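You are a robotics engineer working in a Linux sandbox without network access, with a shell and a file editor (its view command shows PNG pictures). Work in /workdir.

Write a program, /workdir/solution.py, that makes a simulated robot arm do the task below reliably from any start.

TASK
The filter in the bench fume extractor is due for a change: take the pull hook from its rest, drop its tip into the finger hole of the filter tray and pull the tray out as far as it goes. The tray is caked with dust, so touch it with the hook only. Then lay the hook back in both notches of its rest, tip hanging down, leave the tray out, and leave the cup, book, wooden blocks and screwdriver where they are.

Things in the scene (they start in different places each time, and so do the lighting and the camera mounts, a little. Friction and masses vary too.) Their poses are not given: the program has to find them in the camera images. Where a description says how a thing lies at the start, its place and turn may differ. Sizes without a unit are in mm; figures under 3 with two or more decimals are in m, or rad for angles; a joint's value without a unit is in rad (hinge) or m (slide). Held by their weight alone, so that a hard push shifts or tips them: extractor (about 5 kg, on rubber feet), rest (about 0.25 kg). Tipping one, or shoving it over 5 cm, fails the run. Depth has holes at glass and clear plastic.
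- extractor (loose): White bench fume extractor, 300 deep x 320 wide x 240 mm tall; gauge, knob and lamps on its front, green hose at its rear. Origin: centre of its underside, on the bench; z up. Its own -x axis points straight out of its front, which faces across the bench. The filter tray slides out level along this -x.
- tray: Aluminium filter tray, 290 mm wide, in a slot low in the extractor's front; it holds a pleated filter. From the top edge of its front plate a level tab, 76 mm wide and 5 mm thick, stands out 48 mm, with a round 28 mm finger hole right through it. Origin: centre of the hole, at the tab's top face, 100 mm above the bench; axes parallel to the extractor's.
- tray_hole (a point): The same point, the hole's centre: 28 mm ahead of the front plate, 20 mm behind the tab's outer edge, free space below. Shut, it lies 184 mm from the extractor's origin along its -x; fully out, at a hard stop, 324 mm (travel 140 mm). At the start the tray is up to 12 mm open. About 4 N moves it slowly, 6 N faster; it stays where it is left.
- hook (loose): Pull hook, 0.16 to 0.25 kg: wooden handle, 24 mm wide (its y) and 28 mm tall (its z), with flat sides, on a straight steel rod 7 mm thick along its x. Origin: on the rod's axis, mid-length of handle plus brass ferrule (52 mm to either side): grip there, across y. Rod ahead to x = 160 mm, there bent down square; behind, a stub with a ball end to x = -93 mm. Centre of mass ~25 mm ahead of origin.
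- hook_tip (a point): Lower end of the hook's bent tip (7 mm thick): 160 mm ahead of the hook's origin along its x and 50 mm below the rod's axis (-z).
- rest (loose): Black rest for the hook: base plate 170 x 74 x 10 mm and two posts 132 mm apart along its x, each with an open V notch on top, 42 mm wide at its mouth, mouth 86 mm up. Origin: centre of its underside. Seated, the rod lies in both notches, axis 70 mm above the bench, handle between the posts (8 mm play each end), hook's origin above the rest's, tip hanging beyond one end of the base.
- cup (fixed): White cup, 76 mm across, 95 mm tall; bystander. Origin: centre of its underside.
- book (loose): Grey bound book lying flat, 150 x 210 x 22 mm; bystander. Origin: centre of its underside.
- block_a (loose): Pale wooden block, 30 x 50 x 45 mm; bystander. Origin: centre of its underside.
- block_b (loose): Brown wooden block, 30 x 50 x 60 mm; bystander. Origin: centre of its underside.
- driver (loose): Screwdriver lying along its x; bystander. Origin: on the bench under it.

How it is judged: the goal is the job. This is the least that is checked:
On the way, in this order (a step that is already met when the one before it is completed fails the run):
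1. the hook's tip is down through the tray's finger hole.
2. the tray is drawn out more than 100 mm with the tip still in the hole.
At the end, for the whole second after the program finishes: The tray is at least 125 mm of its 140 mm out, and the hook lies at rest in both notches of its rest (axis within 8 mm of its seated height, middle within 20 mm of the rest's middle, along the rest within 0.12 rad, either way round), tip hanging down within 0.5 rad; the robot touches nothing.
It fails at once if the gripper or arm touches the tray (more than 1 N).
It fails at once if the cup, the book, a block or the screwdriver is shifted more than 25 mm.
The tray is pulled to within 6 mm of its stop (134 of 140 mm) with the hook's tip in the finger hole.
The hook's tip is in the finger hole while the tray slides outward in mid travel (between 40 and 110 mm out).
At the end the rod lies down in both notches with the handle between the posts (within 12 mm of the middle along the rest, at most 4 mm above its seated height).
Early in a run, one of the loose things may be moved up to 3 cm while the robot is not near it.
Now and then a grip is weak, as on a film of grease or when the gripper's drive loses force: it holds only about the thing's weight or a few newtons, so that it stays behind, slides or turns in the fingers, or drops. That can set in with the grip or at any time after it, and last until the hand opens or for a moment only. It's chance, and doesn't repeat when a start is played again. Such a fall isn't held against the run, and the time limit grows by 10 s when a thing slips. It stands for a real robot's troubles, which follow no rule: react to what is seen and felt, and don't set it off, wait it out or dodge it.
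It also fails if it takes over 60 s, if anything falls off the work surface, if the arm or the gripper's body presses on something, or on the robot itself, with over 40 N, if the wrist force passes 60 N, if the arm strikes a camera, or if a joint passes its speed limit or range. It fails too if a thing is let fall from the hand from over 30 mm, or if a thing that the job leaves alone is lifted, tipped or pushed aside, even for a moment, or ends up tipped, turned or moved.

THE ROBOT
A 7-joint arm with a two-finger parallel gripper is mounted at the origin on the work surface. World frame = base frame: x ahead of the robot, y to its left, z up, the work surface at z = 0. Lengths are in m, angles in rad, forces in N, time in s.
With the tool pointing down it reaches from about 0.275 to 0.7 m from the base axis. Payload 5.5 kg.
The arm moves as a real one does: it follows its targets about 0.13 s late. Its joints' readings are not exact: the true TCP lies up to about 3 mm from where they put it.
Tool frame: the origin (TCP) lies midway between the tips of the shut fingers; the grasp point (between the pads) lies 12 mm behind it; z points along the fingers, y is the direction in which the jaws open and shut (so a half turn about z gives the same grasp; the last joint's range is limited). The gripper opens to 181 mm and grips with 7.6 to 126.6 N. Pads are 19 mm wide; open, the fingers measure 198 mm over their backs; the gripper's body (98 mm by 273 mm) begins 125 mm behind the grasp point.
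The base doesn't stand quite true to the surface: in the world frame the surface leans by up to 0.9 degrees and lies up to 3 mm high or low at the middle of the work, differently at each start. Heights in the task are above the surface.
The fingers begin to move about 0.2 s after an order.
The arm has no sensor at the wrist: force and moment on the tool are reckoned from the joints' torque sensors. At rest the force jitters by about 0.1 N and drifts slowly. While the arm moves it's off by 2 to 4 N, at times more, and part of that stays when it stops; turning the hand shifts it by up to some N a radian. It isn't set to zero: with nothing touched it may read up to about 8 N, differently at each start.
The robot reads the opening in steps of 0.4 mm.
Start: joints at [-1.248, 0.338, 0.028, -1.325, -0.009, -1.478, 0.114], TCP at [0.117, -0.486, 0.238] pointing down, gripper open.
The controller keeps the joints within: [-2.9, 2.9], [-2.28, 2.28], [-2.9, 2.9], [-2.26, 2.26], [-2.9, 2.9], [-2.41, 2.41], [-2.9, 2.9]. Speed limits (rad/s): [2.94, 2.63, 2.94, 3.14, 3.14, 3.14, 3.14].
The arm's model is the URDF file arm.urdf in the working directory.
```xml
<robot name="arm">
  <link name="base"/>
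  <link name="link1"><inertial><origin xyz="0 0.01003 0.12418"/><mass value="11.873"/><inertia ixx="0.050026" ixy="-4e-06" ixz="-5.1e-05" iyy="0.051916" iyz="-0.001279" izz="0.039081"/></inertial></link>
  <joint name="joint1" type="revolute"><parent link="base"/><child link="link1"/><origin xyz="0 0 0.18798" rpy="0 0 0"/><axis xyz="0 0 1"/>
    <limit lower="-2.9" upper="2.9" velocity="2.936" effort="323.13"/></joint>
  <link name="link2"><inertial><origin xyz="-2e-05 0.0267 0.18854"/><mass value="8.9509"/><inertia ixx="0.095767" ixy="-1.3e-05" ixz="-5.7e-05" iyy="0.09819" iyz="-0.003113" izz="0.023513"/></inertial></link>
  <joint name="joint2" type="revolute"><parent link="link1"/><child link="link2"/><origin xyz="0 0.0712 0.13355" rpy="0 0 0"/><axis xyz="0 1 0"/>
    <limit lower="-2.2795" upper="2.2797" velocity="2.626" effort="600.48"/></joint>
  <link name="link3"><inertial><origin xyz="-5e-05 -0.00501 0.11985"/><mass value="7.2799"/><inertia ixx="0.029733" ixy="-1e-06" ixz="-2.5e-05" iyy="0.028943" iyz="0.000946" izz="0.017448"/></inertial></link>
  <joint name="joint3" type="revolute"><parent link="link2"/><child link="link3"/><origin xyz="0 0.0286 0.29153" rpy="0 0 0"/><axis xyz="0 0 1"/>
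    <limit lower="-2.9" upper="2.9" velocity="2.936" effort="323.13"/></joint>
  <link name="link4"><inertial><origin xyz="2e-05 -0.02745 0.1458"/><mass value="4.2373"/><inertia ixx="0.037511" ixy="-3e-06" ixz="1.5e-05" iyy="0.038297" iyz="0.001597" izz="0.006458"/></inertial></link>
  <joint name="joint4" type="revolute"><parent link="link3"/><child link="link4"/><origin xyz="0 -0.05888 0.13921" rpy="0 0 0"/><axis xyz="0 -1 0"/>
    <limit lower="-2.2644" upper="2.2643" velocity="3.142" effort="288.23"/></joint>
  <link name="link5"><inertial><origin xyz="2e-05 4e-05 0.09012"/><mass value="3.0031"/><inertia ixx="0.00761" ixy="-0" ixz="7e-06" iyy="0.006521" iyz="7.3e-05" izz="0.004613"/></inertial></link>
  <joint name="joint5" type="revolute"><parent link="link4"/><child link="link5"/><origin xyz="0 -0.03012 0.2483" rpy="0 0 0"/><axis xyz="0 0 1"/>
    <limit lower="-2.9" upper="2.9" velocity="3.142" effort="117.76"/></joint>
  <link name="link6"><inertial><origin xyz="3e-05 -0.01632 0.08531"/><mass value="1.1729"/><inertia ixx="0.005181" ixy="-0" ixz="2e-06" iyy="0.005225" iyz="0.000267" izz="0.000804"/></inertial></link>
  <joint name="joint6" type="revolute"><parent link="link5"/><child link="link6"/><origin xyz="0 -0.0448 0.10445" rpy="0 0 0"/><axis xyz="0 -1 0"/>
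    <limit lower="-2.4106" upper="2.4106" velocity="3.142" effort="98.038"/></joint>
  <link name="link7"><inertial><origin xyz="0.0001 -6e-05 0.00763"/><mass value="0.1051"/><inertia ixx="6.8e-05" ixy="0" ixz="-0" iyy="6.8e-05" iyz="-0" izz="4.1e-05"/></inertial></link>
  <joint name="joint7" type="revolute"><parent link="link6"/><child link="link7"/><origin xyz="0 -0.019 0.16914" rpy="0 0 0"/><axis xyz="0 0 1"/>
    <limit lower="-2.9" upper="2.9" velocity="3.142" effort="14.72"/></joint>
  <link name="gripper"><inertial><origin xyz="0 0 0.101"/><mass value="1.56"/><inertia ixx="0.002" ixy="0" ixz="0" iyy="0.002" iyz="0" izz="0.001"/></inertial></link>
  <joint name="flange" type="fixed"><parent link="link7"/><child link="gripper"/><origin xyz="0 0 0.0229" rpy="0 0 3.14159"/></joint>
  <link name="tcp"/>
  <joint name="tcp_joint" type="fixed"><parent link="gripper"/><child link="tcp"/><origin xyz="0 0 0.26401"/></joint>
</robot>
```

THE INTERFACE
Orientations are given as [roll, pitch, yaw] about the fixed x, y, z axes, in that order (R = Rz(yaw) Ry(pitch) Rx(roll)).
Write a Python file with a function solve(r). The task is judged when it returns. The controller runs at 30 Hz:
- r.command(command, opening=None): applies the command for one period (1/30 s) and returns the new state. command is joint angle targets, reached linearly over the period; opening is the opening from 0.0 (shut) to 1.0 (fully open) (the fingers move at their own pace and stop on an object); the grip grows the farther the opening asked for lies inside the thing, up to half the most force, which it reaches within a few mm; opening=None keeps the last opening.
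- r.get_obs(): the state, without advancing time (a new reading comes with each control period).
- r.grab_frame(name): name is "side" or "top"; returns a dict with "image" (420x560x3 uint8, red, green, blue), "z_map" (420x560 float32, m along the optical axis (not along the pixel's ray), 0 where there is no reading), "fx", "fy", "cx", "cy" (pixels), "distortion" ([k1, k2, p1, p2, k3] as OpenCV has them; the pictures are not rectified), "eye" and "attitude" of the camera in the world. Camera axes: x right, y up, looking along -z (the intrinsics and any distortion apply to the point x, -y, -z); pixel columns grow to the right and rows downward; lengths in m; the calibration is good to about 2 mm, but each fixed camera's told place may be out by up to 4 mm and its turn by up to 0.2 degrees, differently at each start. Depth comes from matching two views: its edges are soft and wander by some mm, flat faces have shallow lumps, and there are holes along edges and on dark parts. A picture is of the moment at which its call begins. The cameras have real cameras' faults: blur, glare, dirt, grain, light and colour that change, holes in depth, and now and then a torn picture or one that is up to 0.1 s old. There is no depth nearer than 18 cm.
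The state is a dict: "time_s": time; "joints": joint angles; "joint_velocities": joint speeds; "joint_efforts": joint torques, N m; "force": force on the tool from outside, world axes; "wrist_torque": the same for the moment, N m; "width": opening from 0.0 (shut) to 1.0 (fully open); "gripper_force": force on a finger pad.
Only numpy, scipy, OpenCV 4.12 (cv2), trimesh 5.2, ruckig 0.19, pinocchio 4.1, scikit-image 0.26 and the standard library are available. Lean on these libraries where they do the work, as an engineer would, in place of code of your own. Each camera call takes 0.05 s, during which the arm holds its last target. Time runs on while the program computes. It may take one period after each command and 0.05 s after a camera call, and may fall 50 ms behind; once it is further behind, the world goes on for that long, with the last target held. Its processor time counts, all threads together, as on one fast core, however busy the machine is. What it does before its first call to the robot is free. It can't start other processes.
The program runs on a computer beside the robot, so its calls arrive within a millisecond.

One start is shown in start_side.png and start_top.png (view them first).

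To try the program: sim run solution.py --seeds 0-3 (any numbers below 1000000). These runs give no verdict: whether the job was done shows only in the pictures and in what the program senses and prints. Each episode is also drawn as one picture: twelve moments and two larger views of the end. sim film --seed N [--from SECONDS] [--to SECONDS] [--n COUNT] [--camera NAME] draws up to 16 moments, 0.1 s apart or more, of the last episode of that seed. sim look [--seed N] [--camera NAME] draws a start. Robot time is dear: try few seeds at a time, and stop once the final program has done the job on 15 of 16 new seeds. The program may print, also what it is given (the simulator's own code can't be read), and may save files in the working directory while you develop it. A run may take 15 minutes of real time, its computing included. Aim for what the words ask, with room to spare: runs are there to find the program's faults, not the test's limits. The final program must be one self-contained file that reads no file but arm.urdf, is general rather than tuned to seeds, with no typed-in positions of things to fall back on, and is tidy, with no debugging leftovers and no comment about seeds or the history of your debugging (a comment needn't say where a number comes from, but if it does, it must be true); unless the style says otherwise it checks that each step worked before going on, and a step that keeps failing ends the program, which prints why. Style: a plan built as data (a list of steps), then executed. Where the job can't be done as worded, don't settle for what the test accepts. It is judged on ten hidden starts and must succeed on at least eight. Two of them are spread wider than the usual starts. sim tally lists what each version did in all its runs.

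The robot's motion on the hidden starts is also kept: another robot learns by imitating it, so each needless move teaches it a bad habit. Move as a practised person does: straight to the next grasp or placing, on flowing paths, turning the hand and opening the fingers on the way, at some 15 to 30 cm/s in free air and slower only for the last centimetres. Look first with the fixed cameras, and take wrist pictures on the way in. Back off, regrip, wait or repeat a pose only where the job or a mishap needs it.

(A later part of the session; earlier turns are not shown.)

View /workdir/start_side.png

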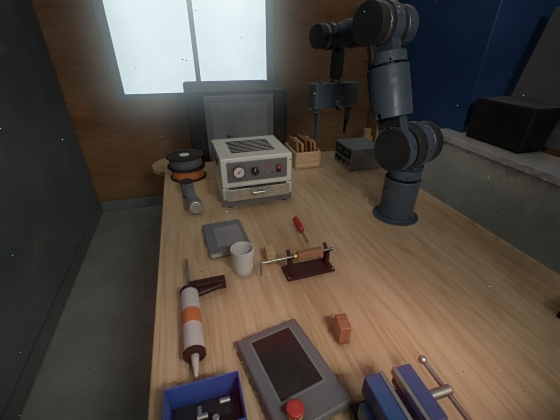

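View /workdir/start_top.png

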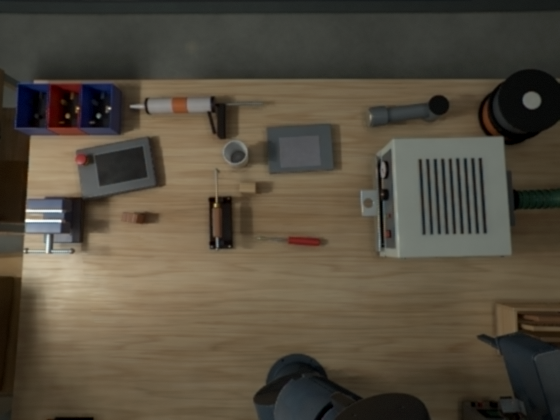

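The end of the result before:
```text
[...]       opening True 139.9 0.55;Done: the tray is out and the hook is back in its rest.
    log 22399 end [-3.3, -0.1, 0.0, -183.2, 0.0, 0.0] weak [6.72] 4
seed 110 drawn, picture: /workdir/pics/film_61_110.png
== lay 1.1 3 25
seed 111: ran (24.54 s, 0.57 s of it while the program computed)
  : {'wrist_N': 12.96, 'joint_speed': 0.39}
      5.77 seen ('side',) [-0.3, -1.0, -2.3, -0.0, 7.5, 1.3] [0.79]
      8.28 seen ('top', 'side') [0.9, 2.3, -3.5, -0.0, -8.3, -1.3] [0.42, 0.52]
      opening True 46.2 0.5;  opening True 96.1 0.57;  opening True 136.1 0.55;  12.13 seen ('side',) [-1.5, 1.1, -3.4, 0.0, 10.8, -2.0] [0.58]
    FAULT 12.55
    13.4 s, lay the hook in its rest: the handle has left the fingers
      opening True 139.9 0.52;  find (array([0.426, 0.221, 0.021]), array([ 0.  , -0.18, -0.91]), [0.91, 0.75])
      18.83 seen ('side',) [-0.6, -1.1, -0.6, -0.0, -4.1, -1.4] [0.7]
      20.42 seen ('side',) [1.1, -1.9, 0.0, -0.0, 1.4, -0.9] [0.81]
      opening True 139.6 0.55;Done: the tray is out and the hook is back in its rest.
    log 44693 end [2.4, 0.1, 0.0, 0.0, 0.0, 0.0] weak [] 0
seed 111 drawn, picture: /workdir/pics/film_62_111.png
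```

```bash
cd /workdir; sim run solution.py --seeds 2000-2015 | sed 's/peaks (forces.*limit)//' | grep -v printed
```

```text
seed 2000: ran (17.58 s, 0.13 s of it while the program computed)
  : {'wrist_N': 12.86, 'joint_speed': 0.38}
    Done: the tray is out and the hook is back in its rest.
seed 2001: ran (17.77 s, 0.16 s of it while the program computed)
  : {'wrist_N': 12.01, 'joint_speed': 0.66}
    Done: the tray is out and the hook is back in its rest.
seed 2002: ran (18.98 s, 0.13 s of it while the program computed)
  : {'wrist_N': 12.56, 'joint_speed': 0.38}
    Done: the tray is out and the hook is back in its rest.
seed 2003: ran (18.17 s, 0.12 s of it while the program computed)
  : {'wrist_N': 11.77, 'joint_speed': 0.36}
    Done: the tray is out and the hook is back in its rest.
seed 2004: ran (17.8 s, 0.15 s of it while the program computed)
  : {'wrist_N': 12.44, 'joint_speed': 0.38}
    Done: the tray is out and the hook is back in its rest.
seed 2005: ran (17.43 s, 0.12 s of it while the program computed)
  : {'wrist_N': 11.98, 'joint_speed': 0.34}
    Done: the tray is out and the hook is back in its rest.
seed 2006: ran (17.04 s, 0.12 s of it while the program computed)
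  : {'wrist_N': 11.19, 'joint_speed': 0.53}
    Done: the tray is out and the hook is back in its rest.
seed 2007: ran (17.45 s, 0.13 s of it while the program computed)
  : {'wrist_N': 12.01, 'joint_speed': 0.48}
    Done: the tray is out and the hook is back in its rest.
seed 2008: ran (17.89 s, 0.11 s of it while the program computed)
  : {'wrist_N': 11.01, 'joint_speed': 0.39}
    Done: the tray is out and the hook is back in its rest.
seed 2009: ran (17.52 s, 0.11 s of it while the program computed)
  : {'wrist_N': 12.75, 'joint_speed': 0.4}
    Done: the tray is out and the hook is back in its rest.
seed 2010: ran (17.92 s, 0.13 s of it while the program computed)
  : {'wrist_N': 12.75, 'joint_speed': 0.38}
    Done: the tray is out and the hook is back in its rest.
seed 2011: ran (18.02 s, 0.14 s of it while the program computed)
  : {'wrist_N': 12.82, 'joint_speed': 0.36}
    Done: the tray is out and the hook is back in its rest.
seed 2012: ran (18.22 s, 0.11 s of it while the program computed)
  : {'wrist_N': 11.38, 'joint_speed': 0.38}
    Done: the tray is out and the hook is back in its rest.
seed 2013: ran (17.28 s, 0.1 s of it while the program computed)
  : {'wrist_N': 11.77, 'joint_speed': 0.59}
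    Done: the tray is out and the hook is back in its rest.
seed 2014: ran (17.73 s, 0.15 s of it while the program computed)
  : {'wrist_N': 11.65, 'joint_speed': 0.43}
    Done: the tray is out and the hook is back in its rest.
seed 2015: ran (18.17 s, 0.16 s of it while the program computed)
  : {'wrist_N': 10.94, 'joint_speed': 0.39}
    Done: the tray is out and the hook is back in its rest.
seed 2000 drawn, picture: /workdir/pics/film_78_2000.png
seed 2001 drawn, picture: /workdir/pics/film_78_2001.png
seed 2002 drawn, picture: /workdir/pics/film_78_2002.png
seed 2003 drawn, picture: /workdir/pics/film_78_2003.png
seed 2004 drawn, picture: /workdir/pics/film_78_2004.png
seed 2005 drawn, picture: /workdir/pics/film_78_2005.png
seed 2006 drawn, picture: /workdir/pics/film_78_2006.png
seed 2007 drawn, picture: /workdir/pics/film_78_2007.png
seed 2008 drawn, picture: /workdir/pics/film_78_2008.png
seed 2009 drawn, picture: /workdir/pics/film_78_2009.png
seed 2010 drawn, picture: /workdir/pics/film_78_2010.png
seed 2011 drawn, picture: /workdir/pics/film_78_2011.png
seed 2012 drawn, picture: /workdir/pics/film_78_2012.png
seed 2013 drawn, picture: /workdir/pics/film_78_2013.png
seed 2014 drawn, picture: /workdir/pics/film_78_2014.png
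seed 2015 drawn, picture: /workdir/pics/film_78_2015.png
16 run
```

```bash
cd /workdir && python3 -c "
import cv2,numpy as np
for k,rg in enumerate([range(2000,2008),range(2008,2016)]):
    t=[]
    for s in rg:
        im=cv2.imread(f'pics/film_78_{s}.png')[675:]
        im=cv2.resize(im,(960,360),interpolation=cv2.INTER_AREA)
        cv2.putText(im,str(s),(5,40),0,0.7,(0,0,255),2)
        t.append(im)
    m=np.vstack([np.hstack(t[i:i+2]) for i in range(0,8,2)])
    cv2.imwrite(f'end{k}.png',m)
"; sim tally | tail -15; wc -l solution.py; ls -l solution.py
```

View /workdir/end0.png

View /workdir/end1.png

```text
versions 1-1: 2 runs
version 2, cap.py: 12 runs, on seeds 0-11; peak wrist force 0 N, highest fall 0 mm, largest shift of a thing to be left alone 0 mm
version 3, dev.py: 2 runs, on seeds 0-1; peak wrist force 49 N, highest fall 0 mm, largest shift of a thing to be left alone 0 mm
version 4, dev.py: 4 runs, on seeds 0-3; peak wrist force 64 N, highest fall 2 mm, largest shift of a thing to be left alone 0 mm
version 5, dev.py: 8 runs, on seeds 4-11; peak wrist force 14 N, highest fall 1 mm, largest shift of a thing to be left alone 0 mm
version 6, dev.py: 2 runs, on seeds 10-11; peak wrist force 72 N, highest fall 117 mm, largest shift of a thing to be left alone 51 mm
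version 7, dev.py: 2 runs, on seeds 7,10; peak wrist force 72 N, highest fall 129 mm, largest shift of a thing to be left alone 24 mm
version 8, dev.py: 3 runs, on seeds 6,8,10; peak wrist force 13 N, highest fall 118 mm, largest shift of a thing to be left alone 28 mm
version 9, dev.py: 12 runs, on seeds 100-111; peak wrist force 12 N, highest fall 0 mm, largest shift of a thing to be left alone 0 mm
version 10, dev.py: 6 runs, on seeds 100-105; peak wrist force 32 N, highest fall 29 mm, largest shift of a thing to be left alone 117 mm
version 11, dev.py: 4 runs, on seeds 103-106; peak wrist force 14 N, highest fall 4 mm, largest shift of a thing to be left alone 0 mm
version 12, dev.py: 5 runs, on seeds 107-111; peak wrist force 14 N, highest fall 136 mm, largest shift of a thing to be left alone 0 mm
version 13, solution.py as it stands: 16 runs, on seeds 2000-2015; peak wrist force 13 N, highest fall 0 mm, largest shift of a thing to be left alone 0 mm
1342 solution.py
-rw-r--r-- 1 agent agent 64246 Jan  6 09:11 solution.py
```

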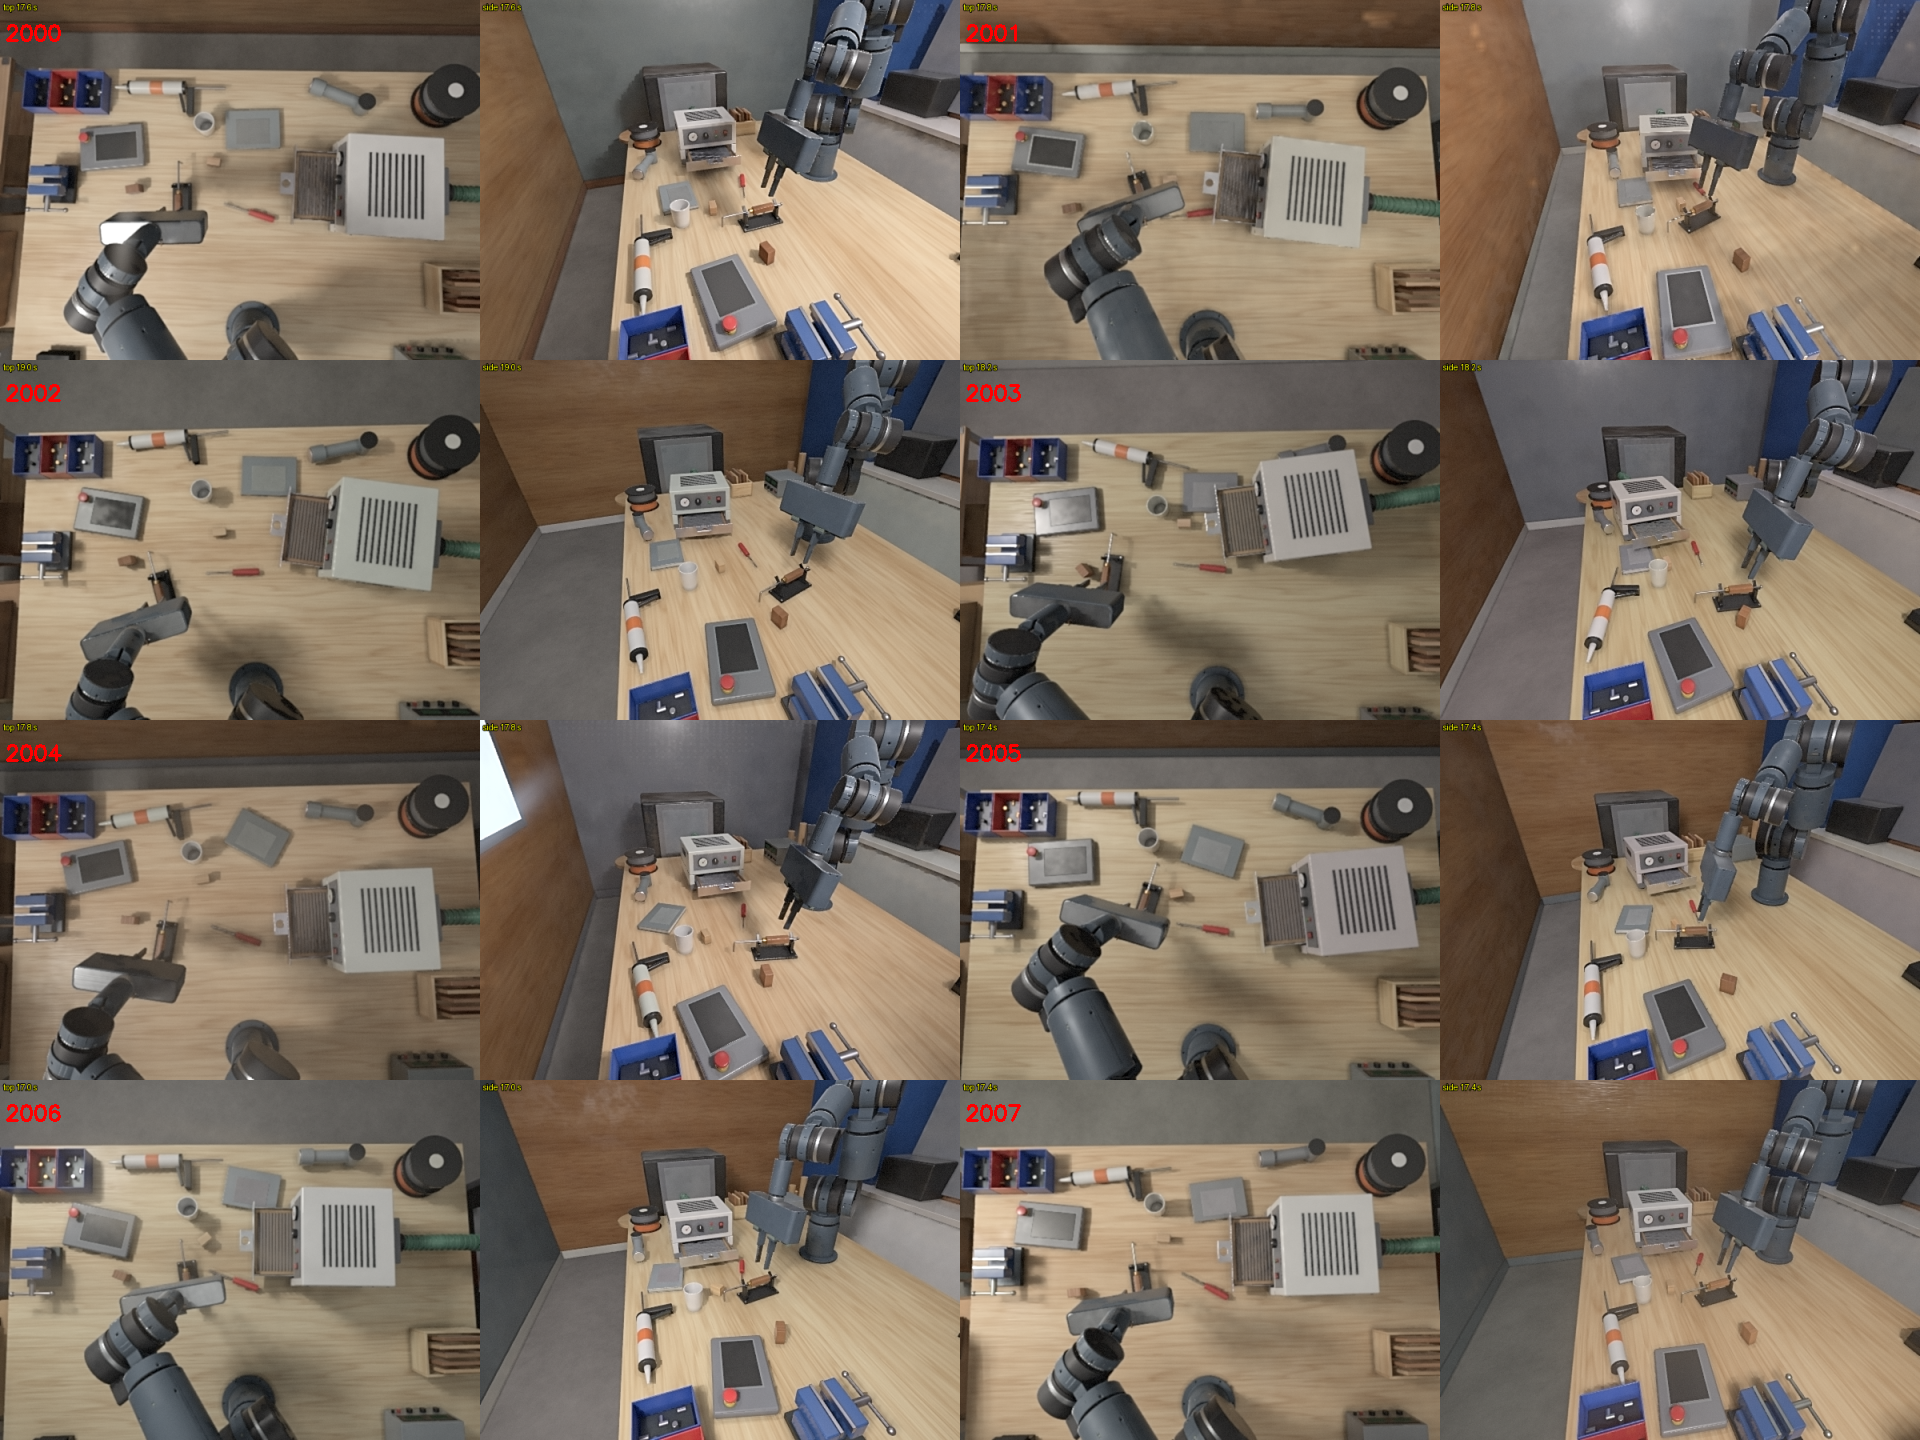

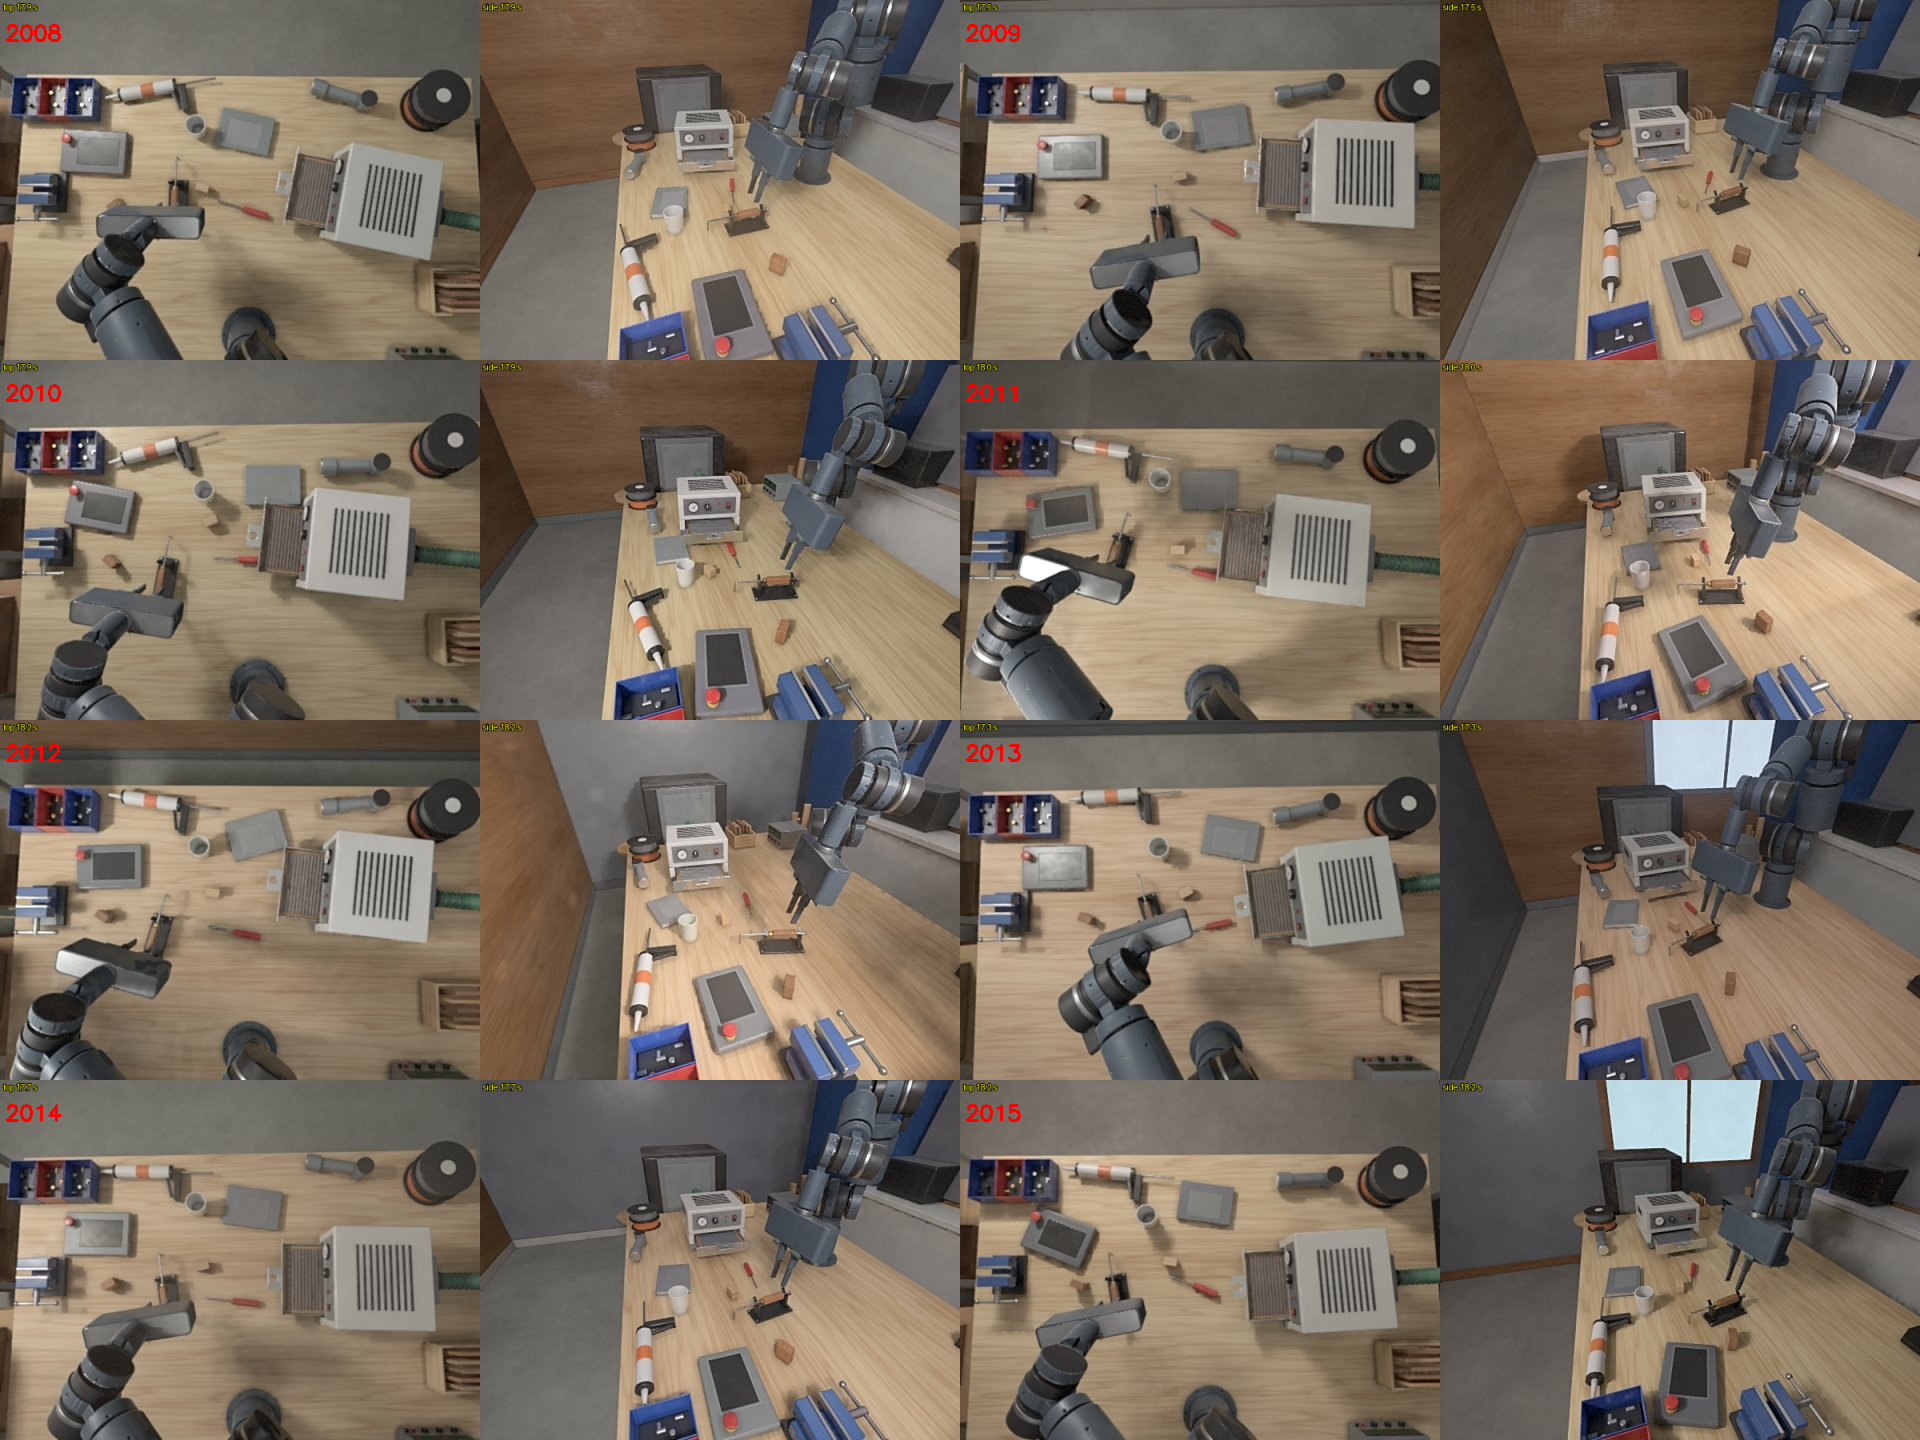

